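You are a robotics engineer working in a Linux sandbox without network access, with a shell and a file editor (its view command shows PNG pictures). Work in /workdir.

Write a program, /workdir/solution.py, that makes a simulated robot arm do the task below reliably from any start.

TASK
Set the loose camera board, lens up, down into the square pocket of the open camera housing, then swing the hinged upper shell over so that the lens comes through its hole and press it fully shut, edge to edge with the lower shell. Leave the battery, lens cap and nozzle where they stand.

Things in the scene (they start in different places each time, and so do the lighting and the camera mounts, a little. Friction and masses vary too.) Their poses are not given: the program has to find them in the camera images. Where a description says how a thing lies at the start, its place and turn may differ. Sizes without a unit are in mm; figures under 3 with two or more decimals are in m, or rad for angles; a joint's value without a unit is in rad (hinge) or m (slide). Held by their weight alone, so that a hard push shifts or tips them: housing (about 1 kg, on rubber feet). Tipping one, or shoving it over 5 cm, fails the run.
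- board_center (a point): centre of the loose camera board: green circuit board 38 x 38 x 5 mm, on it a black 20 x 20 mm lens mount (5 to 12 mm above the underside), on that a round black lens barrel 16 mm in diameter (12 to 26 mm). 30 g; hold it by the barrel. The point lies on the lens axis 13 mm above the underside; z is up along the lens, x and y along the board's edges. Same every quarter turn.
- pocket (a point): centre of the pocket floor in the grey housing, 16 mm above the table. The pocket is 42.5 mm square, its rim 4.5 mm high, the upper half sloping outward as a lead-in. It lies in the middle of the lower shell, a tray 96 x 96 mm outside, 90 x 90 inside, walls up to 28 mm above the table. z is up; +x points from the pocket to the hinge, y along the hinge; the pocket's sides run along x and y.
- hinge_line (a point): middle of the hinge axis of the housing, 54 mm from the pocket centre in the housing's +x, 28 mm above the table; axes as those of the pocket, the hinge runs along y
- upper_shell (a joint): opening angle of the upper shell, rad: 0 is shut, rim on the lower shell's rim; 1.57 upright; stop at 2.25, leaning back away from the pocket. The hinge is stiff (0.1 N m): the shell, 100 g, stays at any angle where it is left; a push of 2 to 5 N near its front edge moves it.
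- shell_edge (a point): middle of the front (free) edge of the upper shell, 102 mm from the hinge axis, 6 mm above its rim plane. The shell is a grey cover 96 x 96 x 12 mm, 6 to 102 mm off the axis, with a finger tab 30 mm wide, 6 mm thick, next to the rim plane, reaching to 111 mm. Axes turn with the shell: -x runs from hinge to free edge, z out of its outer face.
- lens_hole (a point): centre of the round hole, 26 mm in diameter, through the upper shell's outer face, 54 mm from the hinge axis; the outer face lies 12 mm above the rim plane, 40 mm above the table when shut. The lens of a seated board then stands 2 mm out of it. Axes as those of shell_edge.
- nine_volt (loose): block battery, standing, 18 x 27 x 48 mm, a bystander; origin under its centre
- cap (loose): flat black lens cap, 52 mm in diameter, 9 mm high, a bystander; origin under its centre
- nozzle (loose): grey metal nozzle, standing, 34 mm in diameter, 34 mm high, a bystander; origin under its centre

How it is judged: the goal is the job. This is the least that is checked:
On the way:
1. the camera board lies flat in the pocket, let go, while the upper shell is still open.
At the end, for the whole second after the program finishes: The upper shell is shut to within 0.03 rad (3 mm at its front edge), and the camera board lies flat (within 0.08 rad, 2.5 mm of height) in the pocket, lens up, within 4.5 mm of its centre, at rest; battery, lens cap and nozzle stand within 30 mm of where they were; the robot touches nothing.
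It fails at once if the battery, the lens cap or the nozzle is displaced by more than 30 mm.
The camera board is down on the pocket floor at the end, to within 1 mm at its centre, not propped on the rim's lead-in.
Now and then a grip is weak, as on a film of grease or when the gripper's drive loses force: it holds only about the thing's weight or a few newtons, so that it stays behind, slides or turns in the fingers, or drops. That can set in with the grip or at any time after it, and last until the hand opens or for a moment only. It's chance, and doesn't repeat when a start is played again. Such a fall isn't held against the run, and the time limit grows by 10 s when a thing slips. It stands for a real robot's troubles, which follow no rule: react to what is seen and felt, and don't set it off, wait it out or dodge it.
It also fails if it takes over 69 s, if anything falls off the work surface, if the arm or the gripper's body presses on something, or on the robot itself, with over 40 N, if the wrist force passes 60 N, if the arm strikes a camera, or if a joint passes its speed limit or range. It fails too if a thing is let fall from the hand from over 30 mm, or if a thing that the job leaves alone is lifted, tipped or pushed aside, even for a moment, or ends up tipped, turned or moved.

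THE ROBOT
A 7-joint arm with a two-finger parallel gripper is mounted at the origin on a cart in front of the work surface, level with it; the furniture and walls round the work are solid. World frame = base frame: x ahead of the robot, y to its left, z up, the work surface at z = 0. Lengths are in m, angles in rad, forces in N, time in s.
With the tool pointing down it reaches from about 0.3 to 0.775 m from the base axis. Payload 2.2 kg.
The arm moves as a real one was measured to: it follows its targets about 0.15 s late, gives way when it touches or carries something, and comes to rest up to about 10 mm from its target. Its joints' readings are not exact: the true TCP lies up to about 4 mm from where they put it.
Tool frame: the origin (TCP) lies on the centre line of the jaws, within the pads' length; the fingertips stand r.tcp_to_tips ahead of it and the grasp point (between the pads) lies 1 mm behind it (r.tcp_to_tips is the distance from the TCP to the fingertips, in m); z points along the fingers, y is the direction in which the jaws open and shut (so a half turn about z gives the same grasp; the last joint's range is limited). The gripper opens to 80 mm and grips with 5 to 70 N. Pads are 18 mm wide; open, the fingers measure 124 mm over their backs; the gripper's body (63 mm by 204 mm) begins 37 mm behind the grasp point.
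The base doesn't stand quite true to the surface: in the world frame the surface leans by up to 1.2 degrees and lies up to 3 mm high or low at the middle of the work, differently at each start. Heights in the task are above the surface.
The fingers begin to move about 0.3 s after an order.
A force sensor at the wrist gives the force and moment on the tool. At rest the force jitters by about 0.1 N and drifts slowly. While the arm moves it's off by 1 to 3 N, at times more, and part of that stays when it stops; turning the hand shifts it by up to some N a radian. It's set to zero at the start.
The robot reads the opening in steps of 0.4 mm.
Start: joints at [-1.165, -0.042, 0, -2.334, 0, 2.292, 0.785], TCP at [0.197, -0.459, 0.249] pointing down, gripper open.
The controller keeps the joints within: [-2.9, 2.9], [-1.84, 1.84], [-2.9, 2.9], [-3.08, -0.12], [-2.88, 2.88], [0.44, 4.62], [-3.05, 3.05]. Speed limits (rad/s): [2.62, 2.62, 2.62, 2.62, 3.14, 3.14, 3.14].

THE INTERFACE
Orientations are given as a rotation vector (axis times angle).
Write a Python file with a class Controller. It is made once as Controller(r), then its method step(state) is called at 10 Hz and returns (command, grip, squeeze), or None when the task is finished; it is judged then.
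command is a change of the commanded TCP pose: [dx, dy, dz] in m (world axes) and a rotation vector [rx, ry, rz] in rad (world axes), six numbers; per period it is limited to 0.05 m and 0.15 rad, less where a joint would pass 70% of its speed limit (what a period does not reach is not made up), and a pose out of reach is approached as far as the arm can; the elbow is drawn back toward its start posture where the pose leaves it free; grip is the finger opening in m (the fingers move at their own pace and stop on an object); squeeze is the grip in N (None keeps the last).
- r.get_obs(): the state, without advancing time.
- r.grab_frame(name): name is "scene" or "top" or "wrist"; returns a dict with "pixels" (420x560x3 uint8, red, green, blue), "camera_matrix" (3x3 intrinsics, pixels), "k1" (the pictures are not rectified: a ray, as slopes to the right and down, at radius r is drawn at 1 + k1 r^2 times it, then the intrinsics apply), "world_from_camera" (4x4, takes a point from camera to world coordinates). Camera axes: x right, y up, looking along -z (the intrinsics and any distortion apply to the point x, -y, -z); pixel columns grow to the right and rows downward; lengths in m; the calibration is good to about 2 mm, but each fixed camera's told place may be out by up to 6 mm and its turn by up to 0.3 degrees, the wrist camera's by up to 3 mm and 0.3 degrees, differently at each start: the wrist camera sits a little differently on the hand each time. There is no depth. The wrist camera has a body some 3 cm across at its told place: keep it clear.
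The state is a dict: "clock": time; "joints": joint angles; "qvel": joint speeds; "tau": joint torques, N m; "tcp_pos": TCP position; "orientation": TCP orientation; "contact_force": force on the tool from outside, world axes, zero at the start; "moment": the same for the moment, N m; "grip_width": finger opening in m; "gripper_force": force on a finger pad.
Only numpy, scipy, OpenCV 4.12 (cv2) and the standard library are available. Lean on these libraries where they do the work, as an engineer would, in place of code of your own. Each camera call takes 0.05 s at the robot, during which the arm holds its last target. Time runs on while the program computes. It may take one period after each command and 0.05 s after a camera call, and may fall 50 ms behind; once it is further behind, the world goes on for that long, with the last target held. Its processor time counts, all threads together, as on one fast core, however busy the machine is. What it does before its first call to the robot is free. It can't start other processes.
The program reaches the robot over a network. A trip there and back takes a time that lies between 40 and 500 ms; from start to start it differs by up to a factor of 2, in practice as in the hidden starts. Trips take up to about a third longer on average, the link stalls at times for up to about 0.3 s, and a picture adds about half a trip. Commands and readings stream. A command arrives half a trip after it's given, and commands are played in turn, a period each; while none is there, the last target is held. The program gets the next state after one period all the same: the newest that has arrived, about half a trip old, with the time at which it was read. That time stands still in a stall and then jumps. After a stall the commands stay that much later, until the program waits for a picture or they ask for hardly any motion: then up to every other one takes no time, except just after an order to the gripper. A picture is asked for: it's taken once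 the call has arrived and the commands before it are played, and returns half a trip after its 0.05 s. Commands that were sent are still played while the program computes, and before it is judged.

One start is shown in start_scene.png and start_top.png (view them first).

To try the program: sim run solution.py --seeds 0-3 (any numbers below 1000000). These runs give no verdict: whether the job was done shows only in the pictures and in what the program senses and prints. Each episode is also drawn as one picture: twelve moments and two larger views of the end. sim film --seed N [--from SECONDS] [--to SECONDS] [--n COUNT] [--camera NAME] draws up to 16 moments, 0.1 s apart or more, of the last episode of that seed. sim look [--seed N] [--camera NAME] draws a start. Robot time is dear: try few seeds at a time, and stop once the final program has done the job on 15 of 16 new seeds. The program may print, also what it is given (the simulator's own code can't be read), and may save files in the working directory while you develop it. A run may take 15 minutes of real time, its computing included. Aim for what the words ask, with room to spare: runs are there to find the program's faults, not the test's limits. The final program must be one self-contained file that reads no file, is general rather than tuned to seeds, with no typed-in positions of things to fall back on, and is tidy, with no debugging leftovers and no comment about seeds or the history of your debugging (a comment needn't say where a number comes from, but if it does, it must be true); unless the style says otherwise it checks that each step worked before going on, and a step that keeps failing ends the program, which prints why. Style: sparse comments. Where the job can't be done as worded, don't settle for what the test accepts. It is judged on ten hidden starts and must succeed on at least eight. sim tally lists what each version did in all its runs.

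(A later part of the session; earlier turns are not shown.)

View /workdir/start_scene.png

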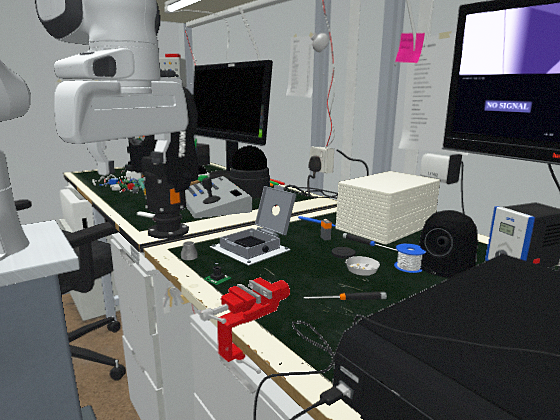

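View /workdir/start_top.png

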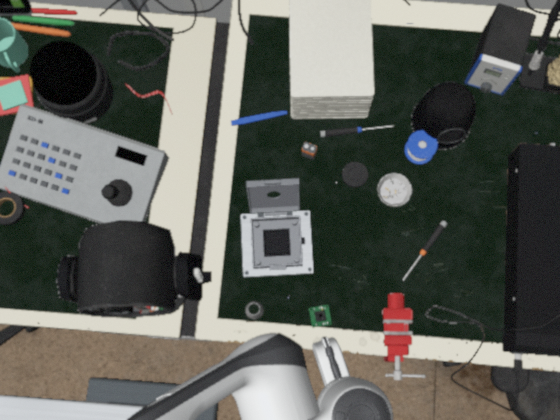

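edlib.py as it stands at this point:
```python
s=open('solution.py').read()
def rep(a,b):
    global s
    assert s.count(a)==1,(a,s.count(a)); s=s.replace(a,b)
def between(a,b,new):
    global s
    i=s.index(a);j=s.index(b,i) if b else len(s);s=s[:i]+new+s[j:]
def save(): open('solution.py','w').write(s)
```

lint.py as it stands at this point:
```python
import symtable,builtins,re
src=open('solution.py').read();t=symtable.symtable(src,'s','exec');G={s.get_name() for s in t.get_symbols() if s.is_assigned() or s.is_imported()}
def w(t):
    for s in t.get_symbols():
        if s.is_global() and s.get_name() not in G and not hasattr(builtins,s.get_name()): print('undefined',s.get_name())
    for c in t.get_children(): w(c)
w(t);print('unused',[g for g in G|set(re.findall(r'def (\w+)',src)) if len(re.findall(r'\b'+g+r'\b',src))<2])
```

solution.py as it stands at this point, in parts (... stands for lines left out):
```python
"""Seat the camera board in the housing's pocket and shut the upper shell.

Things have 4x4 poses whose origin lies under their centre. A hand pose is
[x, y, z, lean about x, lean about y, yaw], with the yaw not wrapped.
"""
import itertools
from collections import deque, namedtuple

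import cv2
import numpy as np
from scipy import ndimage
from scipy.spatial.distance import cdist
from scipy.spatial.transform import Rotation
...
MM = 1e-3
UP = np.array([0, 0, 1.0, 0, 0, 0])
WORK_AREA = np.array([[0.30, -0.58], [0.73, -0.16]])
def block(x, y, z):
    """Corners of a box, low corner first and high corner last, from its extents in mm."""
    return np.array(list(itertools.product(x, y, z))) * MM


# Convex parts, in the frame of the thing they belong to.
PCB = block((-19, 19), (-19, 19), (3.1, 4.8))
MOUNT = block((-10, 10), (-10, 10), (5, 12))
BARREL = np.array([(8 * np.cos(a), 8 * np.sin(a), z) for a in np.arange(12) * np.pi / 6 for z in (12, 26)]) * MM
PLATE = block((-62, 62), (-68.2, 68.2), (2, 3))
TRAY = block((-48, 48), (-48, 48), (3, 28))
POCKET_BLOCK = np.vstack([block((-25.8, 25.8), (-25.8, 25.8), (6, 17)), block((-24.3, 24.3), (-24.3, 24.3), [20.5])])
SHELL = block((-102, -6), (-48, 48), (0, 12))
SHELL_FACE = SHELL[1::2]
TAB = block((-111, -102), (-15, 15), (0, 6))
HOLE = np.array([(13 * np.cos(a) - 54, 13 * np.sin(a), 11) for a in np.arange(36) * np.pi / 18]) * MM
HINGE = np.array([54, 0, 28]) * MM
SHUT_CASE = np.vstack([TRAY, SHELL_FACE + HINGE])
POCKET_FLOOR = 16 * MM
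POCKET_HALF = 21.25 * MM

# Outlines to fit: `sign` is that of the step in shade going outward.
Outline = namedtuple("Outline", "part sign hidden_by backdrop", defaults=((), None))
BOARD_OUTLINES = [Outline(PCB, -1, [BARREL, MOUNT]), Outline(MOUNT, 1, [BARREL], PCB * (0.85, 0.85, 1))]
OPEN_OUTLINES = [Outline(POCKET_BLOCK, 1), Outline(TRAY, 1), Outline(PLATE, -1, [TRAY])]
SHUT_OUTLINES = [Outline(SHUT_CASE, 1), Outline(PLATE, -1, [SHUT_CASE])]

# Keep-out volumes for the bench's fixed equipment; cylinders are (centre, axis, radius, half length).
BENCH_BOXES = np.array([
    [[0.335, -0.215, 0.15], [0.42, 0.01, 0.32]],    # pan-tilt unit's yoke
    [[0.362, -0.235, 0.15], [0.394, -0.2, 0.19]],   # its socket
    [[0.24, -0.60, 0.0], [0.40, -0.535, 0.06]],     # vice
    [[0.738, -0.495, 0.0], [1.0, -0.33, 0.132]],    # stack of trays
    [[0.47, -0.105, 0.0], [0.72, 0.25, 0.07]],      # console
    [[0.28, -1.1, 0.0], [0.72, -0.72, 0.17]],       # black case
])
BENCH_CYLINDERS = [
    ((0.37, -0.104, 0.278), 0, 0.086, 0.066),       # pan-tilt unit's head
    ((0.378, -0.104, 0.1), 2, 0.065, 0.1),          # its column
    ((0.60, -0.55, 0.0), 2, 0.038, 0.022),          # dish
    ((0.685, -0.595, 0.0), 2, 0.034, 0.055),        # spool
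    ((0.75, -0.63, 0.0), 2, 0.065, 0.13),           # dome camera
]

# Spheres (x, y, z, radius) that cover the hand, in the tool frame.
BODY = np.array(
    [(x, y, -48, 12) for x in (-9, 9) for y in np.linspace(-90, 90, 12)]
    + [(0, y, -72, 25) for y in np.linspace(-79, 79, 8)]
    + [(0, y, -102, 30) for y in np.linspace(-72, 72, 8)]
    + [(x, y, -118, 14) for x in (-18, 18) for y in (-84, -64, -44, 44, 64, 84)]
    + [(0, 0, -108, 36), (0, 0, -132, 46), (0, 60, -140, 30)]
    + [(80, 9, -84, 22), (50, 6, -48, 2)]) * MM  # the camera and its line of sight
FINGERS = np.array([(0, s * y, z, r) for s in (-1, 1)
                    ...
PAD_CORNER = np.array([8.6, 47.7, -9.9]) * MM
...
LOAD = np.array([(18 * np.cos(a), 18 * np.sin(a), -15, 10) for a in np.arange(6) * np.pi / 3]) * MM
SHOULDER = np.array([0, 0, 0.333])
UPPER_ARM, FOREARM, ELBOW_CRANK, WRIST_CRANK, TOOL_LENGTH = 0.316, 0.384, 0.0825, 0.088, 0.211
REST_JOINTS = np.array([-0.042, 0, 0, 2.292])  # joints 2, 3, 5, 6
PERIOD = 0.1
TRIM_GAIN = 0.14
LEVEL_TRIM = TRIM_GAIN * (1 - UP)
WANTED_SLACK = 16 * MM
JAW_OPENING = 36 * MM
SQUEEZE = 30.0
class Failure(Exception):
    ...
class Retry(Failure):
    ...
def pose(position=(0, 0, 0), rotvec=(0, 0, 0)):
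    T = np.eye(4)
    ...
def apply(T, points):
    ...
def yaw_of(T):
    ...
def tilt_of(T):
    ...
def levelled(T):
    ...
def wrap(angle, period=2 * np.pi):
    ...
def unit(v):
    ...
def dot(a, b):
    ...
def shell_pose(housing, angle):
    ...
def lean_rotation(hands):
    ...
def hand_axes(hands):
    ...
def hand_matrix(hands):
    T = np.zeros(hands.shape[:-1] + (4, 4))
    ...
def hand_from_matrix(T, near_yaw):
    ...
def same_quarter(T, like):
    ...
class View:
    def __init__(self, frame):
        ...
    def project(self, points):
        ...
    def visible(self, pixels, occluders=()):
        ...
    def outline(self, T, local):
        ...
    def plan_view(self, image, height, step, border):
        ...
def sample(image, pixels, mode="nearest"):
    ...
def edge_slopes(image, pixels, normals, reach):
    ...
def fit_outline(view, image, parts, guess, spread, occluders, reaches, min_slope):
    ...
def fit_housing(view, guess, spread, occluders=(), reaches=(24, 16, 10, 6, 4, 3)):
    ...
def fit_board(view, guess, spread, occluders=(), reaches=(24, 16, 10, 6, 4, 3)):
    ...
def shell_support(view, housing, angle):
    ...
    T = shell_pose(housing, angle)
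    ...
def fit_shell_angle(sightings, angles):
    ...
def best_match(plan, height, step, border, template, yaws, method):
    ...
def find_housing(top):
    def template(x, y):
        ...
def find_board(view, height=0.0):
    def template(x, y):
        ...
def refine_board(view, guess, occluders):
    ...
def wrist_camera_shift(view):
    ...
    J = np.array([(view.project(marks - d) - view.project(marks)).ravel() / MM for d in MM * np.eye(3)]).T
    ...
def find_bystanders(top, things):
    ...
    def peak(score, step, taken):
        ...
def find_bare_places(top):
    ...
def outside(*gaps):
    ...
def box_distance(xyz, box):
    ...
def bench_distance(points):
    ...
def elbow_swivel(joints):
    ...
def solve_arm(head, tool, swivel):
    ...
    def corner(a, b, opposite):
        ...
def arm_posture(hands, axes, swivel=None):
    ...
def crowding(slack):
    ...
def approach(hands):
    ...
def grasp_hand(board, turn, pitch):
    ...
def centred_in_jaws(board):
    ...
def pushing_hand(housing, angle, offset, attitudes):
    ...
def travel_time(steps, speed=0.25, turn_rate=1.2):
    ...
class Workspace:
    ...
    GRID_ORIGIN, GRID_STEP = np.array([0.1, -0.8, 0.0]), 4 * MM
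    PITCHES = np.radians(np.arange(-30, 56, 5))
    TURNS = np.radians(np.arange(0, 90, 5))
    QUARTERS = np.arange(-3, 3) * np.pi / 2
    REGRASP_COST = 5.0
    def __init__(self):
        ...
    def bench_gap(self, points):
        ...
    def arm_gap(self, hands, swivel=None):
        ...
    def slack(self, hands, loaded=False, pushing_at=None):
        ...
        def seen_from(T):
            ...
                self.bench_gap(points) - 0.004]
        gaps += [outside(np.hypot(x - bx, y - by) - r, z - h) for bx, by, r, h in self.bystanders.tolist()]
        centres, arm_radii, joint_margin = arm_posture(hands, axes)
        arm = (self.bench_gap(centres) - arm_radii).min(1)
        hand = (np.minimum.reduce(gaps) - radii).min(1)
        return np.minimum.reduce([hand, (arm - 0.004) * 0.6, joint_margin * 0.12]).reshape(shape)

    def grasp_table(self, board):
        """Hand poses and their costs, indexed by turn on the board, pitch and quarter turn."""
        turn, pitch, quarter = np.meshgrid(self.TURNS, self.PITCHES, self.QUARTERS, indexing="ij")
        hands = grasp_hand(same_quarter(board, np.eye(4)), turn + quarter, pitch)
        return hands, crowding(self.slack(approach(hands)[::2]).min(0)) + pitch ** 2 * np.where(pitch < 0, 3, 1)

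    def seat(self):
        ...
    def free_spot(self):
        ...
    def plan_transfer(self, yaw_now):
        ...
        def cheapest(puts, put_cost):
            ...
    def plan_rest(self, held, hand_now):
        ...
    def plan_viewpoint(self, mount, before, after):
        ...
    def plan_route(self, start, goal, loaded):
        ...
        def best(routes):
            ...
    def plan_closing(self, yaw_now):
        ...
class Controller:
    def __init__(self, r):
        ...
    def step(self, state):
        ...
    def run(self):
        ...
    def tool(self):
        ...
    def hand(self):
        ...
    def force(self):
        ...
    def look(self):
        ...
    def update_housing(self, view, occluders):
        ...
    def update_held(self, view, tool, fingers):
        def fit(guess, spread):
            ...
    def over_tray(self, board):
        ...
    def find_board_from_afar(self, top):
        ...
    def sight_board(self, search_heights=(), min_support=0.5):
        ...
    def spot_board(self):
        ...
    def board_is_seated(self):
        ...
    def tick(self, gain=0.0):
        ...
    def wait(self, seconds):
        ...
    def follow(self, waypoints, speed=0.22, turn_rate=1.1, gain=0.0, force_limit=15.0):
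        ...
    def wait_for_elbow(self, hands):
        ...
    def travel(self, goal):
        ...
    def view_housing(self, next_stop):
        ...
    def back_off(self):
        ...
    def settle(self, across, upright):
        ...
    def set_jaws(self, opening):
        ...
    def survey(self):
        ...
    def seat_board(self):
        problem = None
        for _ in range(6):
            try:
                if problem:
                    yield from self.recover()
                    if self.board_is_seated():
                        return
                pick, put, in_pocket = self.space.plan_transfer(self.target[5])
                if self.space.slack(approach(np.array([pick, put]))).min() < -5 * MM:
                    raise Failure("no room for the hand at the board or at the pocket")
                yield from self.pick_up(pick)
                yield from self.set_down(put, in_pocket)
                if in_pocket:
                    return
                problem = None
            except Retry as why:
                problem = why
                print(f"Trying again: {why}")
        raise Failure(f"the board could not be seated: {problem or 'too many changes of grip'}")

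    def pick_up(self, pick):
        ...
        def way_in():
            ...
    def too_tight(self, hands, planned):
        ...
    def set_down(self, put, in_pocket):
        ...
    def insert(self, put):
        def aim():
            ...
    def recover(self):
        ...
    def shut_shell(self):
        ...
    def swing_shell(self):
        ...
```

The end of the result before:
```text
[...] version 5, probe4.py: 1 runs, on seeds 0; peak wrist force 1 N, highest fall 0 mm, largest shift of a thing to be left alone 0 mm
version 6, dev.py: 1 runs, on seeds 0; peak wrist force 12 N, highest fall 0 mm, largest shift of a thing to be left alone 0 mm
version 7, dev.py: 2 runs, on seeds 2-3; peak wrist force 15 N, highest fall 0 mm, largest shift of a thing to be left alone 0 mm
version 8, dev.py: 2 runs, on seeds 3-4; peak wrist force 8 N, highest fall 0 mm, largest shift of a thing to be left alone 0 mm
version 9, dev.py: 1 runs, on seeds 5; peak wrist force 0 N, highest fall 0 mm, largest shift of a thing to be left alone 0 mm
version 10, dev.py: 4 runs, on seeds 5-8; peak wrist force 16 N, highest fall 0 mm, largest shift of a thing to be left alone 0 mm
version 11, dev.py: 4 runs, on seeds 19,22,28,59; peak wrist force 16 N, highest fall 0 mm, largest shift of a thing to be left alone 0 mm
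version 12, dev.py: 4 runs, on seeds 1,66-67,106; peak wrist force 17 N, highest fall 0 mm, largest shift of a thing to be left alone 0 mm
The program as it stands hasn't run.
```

```bash
cd /workdir; sed -n 300,315p solution.py; sed -n '/^seed 66/,/^seed 67/p' o.txt | cut -c1-170 | head -70; python3 - <<'E'
import pickle,cv2,numpy as np
L,FR,FITS=pickle.load(open('d/r15.pkl','rb'))
print(len(FR))
I=[f['pixels'][...,::-1].copy() for f in FR[:9]]
cv2.imwrite('m.png',np.vstack([np.hstack(I[i:i+3]) for i in range(0,9,3)]))
E
```

View /workdir/m.png

```text
    guess, _ = best_match(plan, 0, 2 * MM, 42, template, yaws, cv2.TM_CCOEFF_NORMED)
    housing, support = fit_housing(top, guess, (0.01, 0.01, 1e-4, 1e-3, 1e-3, 0.2), reaches=(4, 3, 2, 2))
    return housing if support > 0.4 else None


def find_board(view, height=0.0):
    def template(x, y):
        ring = np.maximum(x, y)
        green = (ring > MOUNT[-1, 0]) & (ring < PCB[-1, 0])
        return green / green.sum() - ~green / (~green).sum()
    plan = view.plan_view(view.green, height + PCB[-1, 2], 2 * MM, 16).clip(max(12, np.median(view.green)), 90)
    yaws = np.radians(np.arange(-45, 45, 5))
    board, score = best_match(plan, height, 2 * MM, 16, template, yaws, cv2.TM_CCORR)
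    return board if score > 3.5 else None


seed 66: stopped at 69.00 s: out of time (69.0 s, 2.17 s of it while the program computed)
  peaks (forces smoothed over 0.04 s; joint_speed as a share of its limit): {'wrist_N': 1.75, 'joint_speed': 0.51}
  printed:
    1.1 follow 1.1s  [ 102. -488.  248.] [  0.   0. -78.] err [ 8.7  2.7 -0.9  2.9 -3.1 17.5] F [-0.6 -0.4  0.4] w 80.1
        fit 1 H 0.93 [ 497.  -305.3   -0. ] [ 5.3 -0.   0. ] d [ 1.   0.7 -0. ]
        shell 2.066 ratio 0.87
    5.2 follow 4.1s  [ 504. -301.  217.] [  6.   1. 103.] err [ -12.1   -1.2    2.7  -12.9  -23.4 -136. ] F [ 2.4 -0.3 -1.4] w 35.9
        fit 3 H 0.80 [ 503.  -307.5   -0.8] [5.  0.2 0.2] d [ 6.1 -2.2 -0.8]
        fit 3 H 0.80 [ 503.1 -307.5   -0.7] [5.  0.2 0.2] d [0.  0.  0.1]
        shell 2.054 ratio 0.71
    8.6 follow 3.1s  [ 632. -314.   79.] [ -0.  15. 180.] err [ -5.5  -1.3   6.5 -40.4 -39.6 -11.5] F [ 0.3  1.  -0.8] w 35.9
    8.9 settle 0.3s  [ 632. -314.   79.] [ -0.  15. 180.] err [ -3.   -0.5  -0.3  -8.1 -12.9 -10.5] F [ 1.3 -0.5  0.2] w 35.9
    Trying again: the board does not show, lens up, where it was expected
    9.8 set_jaws 0.9s  [ 632. -314.   79.] [ -0.  15. 180.] err [ -2.7  -0.1   0.7  -5.6  -8.  -10.2] F [0.7 0.  0.1] w 35.9
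    12.5 follow 2.7s  [ 510. -306.  217.] [  5.   2. 115.] err [  3.7  -1.3   2.3  74.8  39.9 -21.3] F [-1.1 -0.2 -2.3] w 35.9
    16.5 follow 3.7s  [ 102. -488.  248.] [  0.   0. -78.] err [  7.3   6.2   0.4  22.9  -4.5 109.3] F [-0.2 -0.5 -0.4] w 35.9
    21.9 follow 5.5s  [ 632. -314.   79.] [  0.  15. 180.] err [ -0.1   3.4   3.2  25.8 -48.5 -68.4] F [ 0.6  0.7 -1.3] w 35.9
    22.1 settle 0.2s  [ 632. -314.   79.] [  0.  15. 180.] err [ -1.7   3.2  -1.4  15.3 -20.8 -25.8] F [ 0.8  0.2 -0.7] w 35.9
    Trying again: the board does not show, lens up, where it was expected
    23.1 set_jaws 0.9s  [ 632. -314.   79.] [  0.  15. 180.] err [ -2.3  -0.2  -0.   -5.2  -7.8 -10.2] F [ 0.4  0.1 -0.2] w 35.9
    25.7 follow 2.6s  [ 510. -306.  217.] [  5.   2. 115.] err [ -8.2  -2.7  10.1 -14.4  25.4 128.9] F [ 0.4 -1.7 -0.7] w 35.9
    29.6 follow 3.7s  [ 102. -488.  248.] [  0.   0. -78.] err [  7.9   6.4   0.4  23.1  -4.3 114.9] F [-1.  -0.   1.3] w 35.9
    35.1 follow 5.4s  [ 632. -314.   79.] [ -0.  15. 180.] err [ -2.5   0.3   8.1 -27.7 -37.9 -59. ] F [ 1.5 -0.1  0.2] w 35.9
    35.4 settle 0.3s  [ 632. -314.   79.] [ -0.  15. 180.] err [ -2.9  -0.7  -0.6  -6.8 -12.9 -14.6] F [ 0.9  0.6 -0.1] w 35.9
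    Trying again: the board does not show, lens up, where it was expected
    36.3 set_jaws 0.9s  [ 632. -314.   79.] [ -0.  15. 180.] err [ -2.2  -0.2  -0.2  -5.   -7.3 -10.2] F [ 0.2 -0.1 -0.1] w 35.9
    38.9 follow 2.6s  [ 510. -306.  217.] [  5.   2. 115.] err [  7.9  -4.8   0.5  32.   36.9 -63. ] F [ 0.3 -0.8 -2.5] w 35.9
    42.9 follow 3.7s  [ 102. -488.  248.] [  0.   0. -78.] err [  7.3   6.2   0.4  22.9  -4.6 109.3] F [-0.4 -1.5 -0.7] w 35.9
    48.3 follow 5.4s  [ 632. -314.   79.] [ -0.  15. 180.] err [ -0.8   5.1   1.9  38.1 -43.5 -53.4] F [ 0.4 -0.7 -0.4] w 35.9
    48.5 settle 0.2s  [ 632. -314.   79.] [ -0.  15. 180.] err [ -1.6   3.3  -1.6  21.  -22.1 -24.2] F [ 0.2 -0.1  0.8] w 35.9
    Trying again: the board does not show, lens up, where it was expected
    49.4 set_jaws 0.9s  [ 632. -314.   79.] [ -0.  15. 180.] err [ -2.1  -0.3  -0.1  -5.3  -7.9 -10.2] F [ 0.4 -0.1  0.2] w 35.9
    52.2 follow 2.8s  [ 510. -306.  217.] [  5.   2. 115.] err [ 18.1 -12.9   0.5  -0.6  84.3  44.2] F [-0.5 -0.1  0.2] w 35.9
    56.2 follow 3.7s  [ 102. -488.  248.] [  0.   0. -78.] err [  7.8   6.4   0.4  23.1  -4.1 114.9] F [-0.  -1.2 -0.1] w 35.9
    61.7 follow 5.5s  [ 632. -314.   79.] [  0.  15. 180.] err [  3.5   4.5   8.5  43.3 -58.6 -34.6] F [ 0.5 -0.6 -2. ] w 35.9
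    62.0 settle 0.3s  [ 632. -314.   79.] [  0.  15. 180.] err [ -1.1   2.5  -1.   13.8 -18.7 -17.1] F [ 1.  -0.   0.3] w 35.9
    Trying again: the board does not show, lens up, where it was expected
    62.9 set_jaws 0.9s  [ 632. -314.   79.] [  0.  15. 180.] err [ -1.7  -0.4  -0.8  -4.9  -7.6 -10.2] F [ 0.5 -0.1 -0.1] w 35.9
    65.4 follow 2.6s  [ 510. -306.  217.] [  5.   2. 115.] err [  2.   -6.7   2.9 -22.6  45.2  70.7] F [-0.2 -0.3 -0.1] w 35.9
    END 15 min arm gap (24, 23.3583) q7 2.71 shift [-0.1  2.  -0.9]
seed 67: ran (36.81 s, 1.45 s of it while the program computed)
seed 66 drawn, picture: /workdir/pics/film_23_66.png
seed 67 drawn, picture: /workdir/pics/film_23_67.png
27
```

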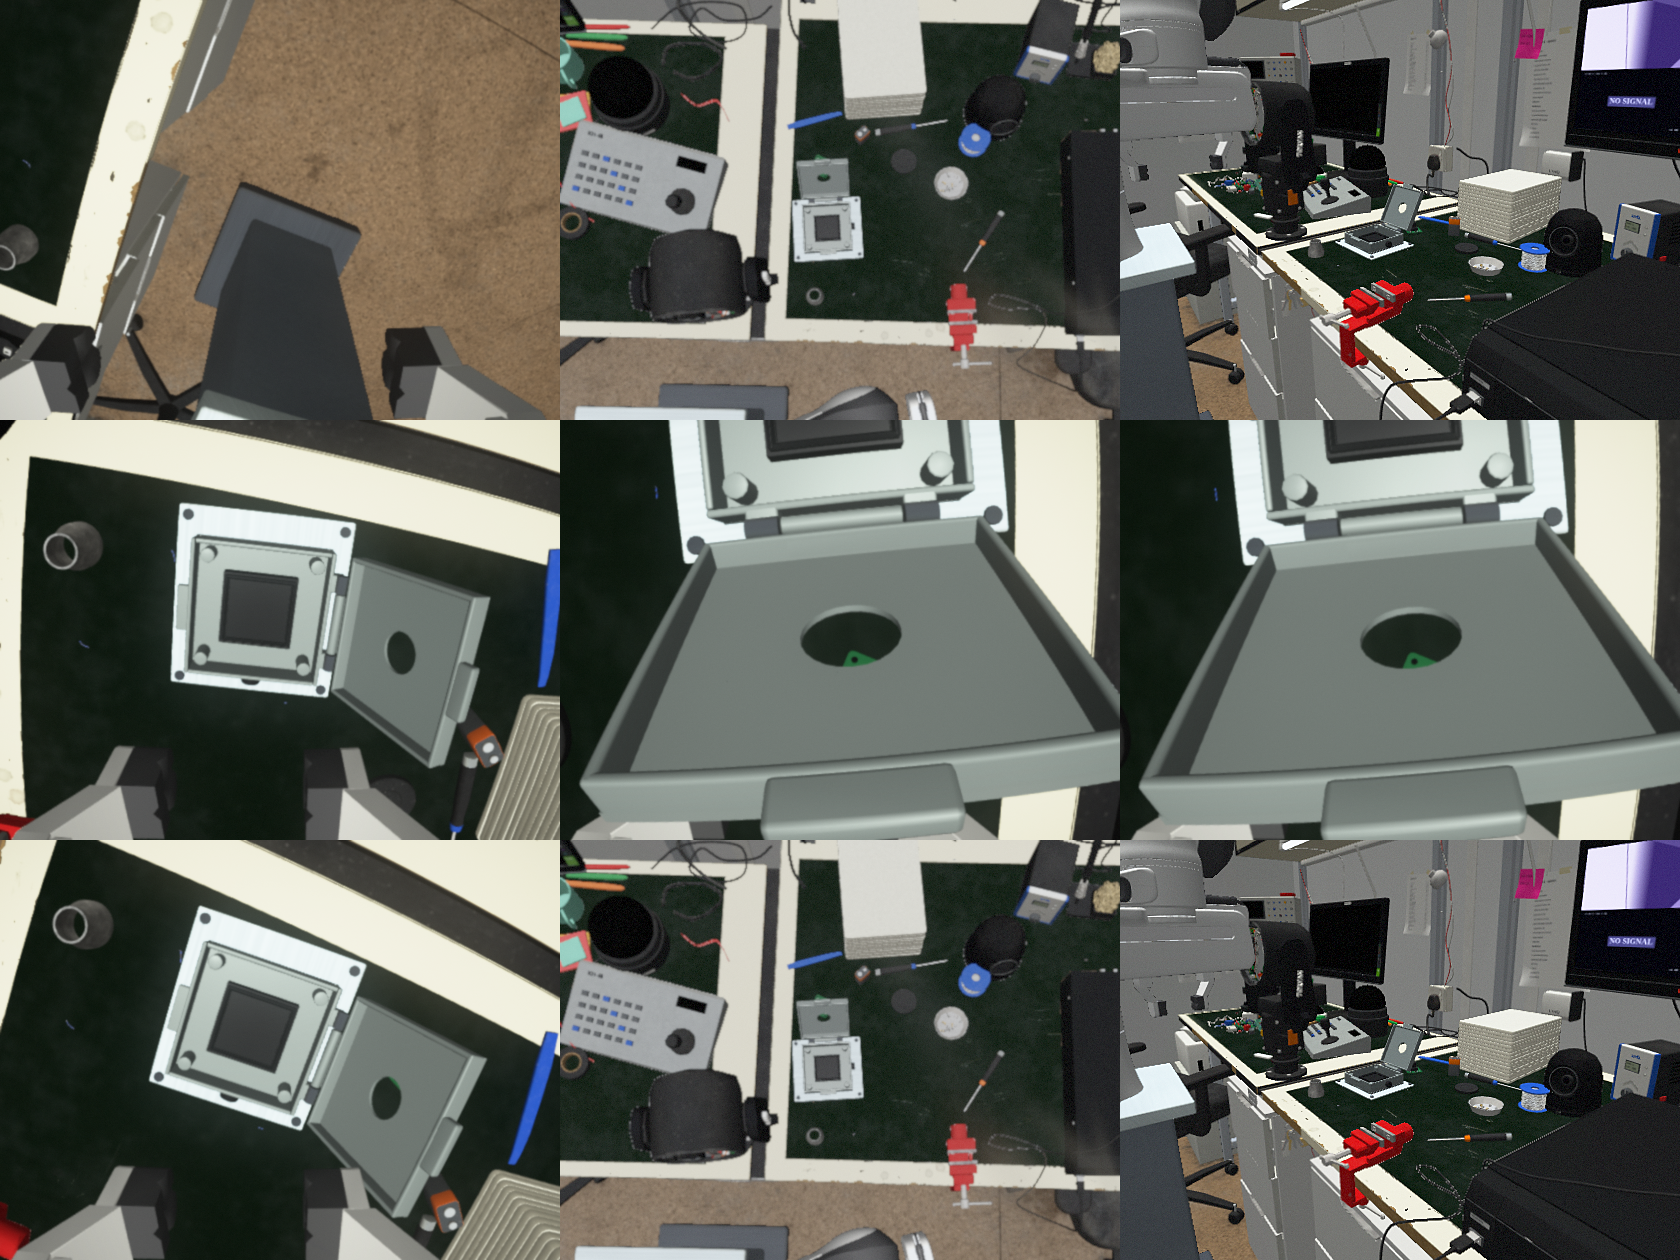

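```bash
cd /workdir; cat > e.py <<'E'
from edlib import *
rep('''# Spheres (x, y, z, radius) that cover the hand, in the tool frame.
''','''# Spheres (x, y, z, radius) that cover the hand, in the tool frame.
CAMERA = (80, 9, -84, 22)
''')
rep('''(0, 60, -140, 30)]
    + [(80, 9, -84, 22), (50, 6, -48, 2)]) * MM  # the camera and its line of sight''','''(0, 60, -140, 30), CAMERA]) * MM''')
rep('''    def grasp_table(self, board):''','''    def sight_gap(self, hands, point):
        """How closely the wrist camera's line of sight to a point passes the shell."""
        eyes = hands[..., :3] + hand_axes(hands) @ CAMERA[:3] * MM
        lines = np.linspace(eyes, np.broadcast_to(point, eyes.shape), 12)
        on_shell = apply(np.linalg.inv(shell_pose(self.housing, self.shell_angle)), lines)
        return box_distance(np.moveaxis(on_shell, -1, 0), SHELL).min(0)

    def grasp_table(self, board):''')
rep('''        return hands, crowding(self.slack(approach(hands)[::2]).min(0)) + pitch ** 2 * np.where(pitch < 0, 3, 1)
''','''        stops = approach(hands)[::2]
        slack = np.minimum(self.slack(stops).min(0), self.sight_gap(stops[0], board[:3, 3]) - 4 * MM)
        return hands, crowding(slack) + pitch ** 2 * np.where(pitch < 0, 3, 1)
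''')
rep('''        problem = None
        for _ in range(6):
            try:''','''        problem, setbacks = None, Counter()
        for _ in range(6):
            try:''')
rep('''                problem = why
                print(f"Trying again: {why}")''','''                problem = str(why)
                setbacks[problem] += 1
                if setbacks[problem] == 3:
                    break
                print(f"Trying again: {problem}")''')
rep("from collections import deque, namedtuple","from collections import Counter, deque, namedtuple")
save()
E
cp solution.py sol_v12.py; python3 e.py; python3 lint.py; cat a4.py
```

```text
unused ['Controller']
from solution import *
import pickle,time
np.set_printoptions(precision=2,suppress=True,linewidth=200)
t=time.time();W=Workspace();print(time.time()-t);I=[];S=[]
for i,f in enumerate(pickle.load(open('d/tops.pkl','rb'))):
    t0=time.time();v=View(f);W.housing=find_housing(v);W.board=find_board(v)
    if W.board is None or W.housing is None: print(i,"no board");I.append(f["pixels"][100:360,160:420,::-1]);S.append(None);continue
    sc=0;W.shell_angle=fit_shell_angle([(v,W.housing)],np.arange(1.55,2.3,.015));W.bystanders=find_bystanders(v,[(W.housing,.085),(W.board,.04)]);W.bare_places=find_bare_places(v);t1=time.time()
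    S.append((W.housing,W.board,W.shell_angle,W.bystanders))
    m=f['pixels'][...,::-1].copy()
    for T,b in((W.housing,TRAY),(W.board,PCB),(shell_pose(W.housing,W.shell_angle),SHELL)):
        for p in v.project(apply(T,v.outline(T,b)[0]))[::2]: m[int(p[1]+.5),int(p[0]+.5)]=(0,0,255)
    for b in W.bystanders: cv2.circle(m,tuple(v.project(np.r_[b[:2],.035]).astype(int)),12,(0,255,255))
    [cv2.circle(m,tuple(v.project(p).astype(int)),0,(255,255,0)) for p in W.bare_places];cv2.circle(m,tuple(v.project(W.free_spot()).astype(int)),10,(255,0,255))
    I.append(m[100:360,160:420])
    a,b,p=W.plan_transfer(-1.165);t2=time.time()
    print(i,'lid %.2f %.2f'%(W.shell_angle,sc),'pitch',round(np.degrees(np.hypot(*a[3:5]))),"" if p else ("REGRASP",b[:2]),'yaw',np.r_[a[5],b[5]],'slack',(1e3*W.slack(approach(np.array([a,b]))).min(0)).round(),end=' ')
    try:
        c=W.plan_closing(b[5]);t3=time.time();sw=np.linspace(W.shell_angle,.1,25)
        print('close',c[0,3:],c[-1,3:],round(1e3*W.slack(c[0]).item()),round(1e3*min(W.slack(h,pushing_at=x).item() for h,x in zip(c[1:],sw))),end=' routes ')
        for s,g,l in((np.array([.197,-.459,.249,0,0,-1.165]),approach(a)[0],0),(approach(a)[0],approach(b)[0],1),(approach(b)[0],c[0],0)):
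            r=W.plan_route(s,g,l);H=np.vstack([np.linspace(r[k],r[k+1],60) for k in range(3)]);print('%d/%.1fs/z%.2f'%(1e3*W.slack(H,l).min(),travel_time(np.diff(r,axis=0)).sum(),r[:,2].max()),end=' ')
        print('cpu',np.diff([t0,t1,t2,t3,time.time()]))
    except Failure as e: print(e)
pickle.dump(S,open('d/S.pkl','wb'))
for k in range(2): cv2.imwrite(f"m{k}.png",cv2.resize(np.vstack([np.hstack(I[60+k*45+i*9:60+k*45+i*9+9]) for i in range(5)]),None,fx=.8,fy=.8,interpolation=cv2.INTER_AREA))
```

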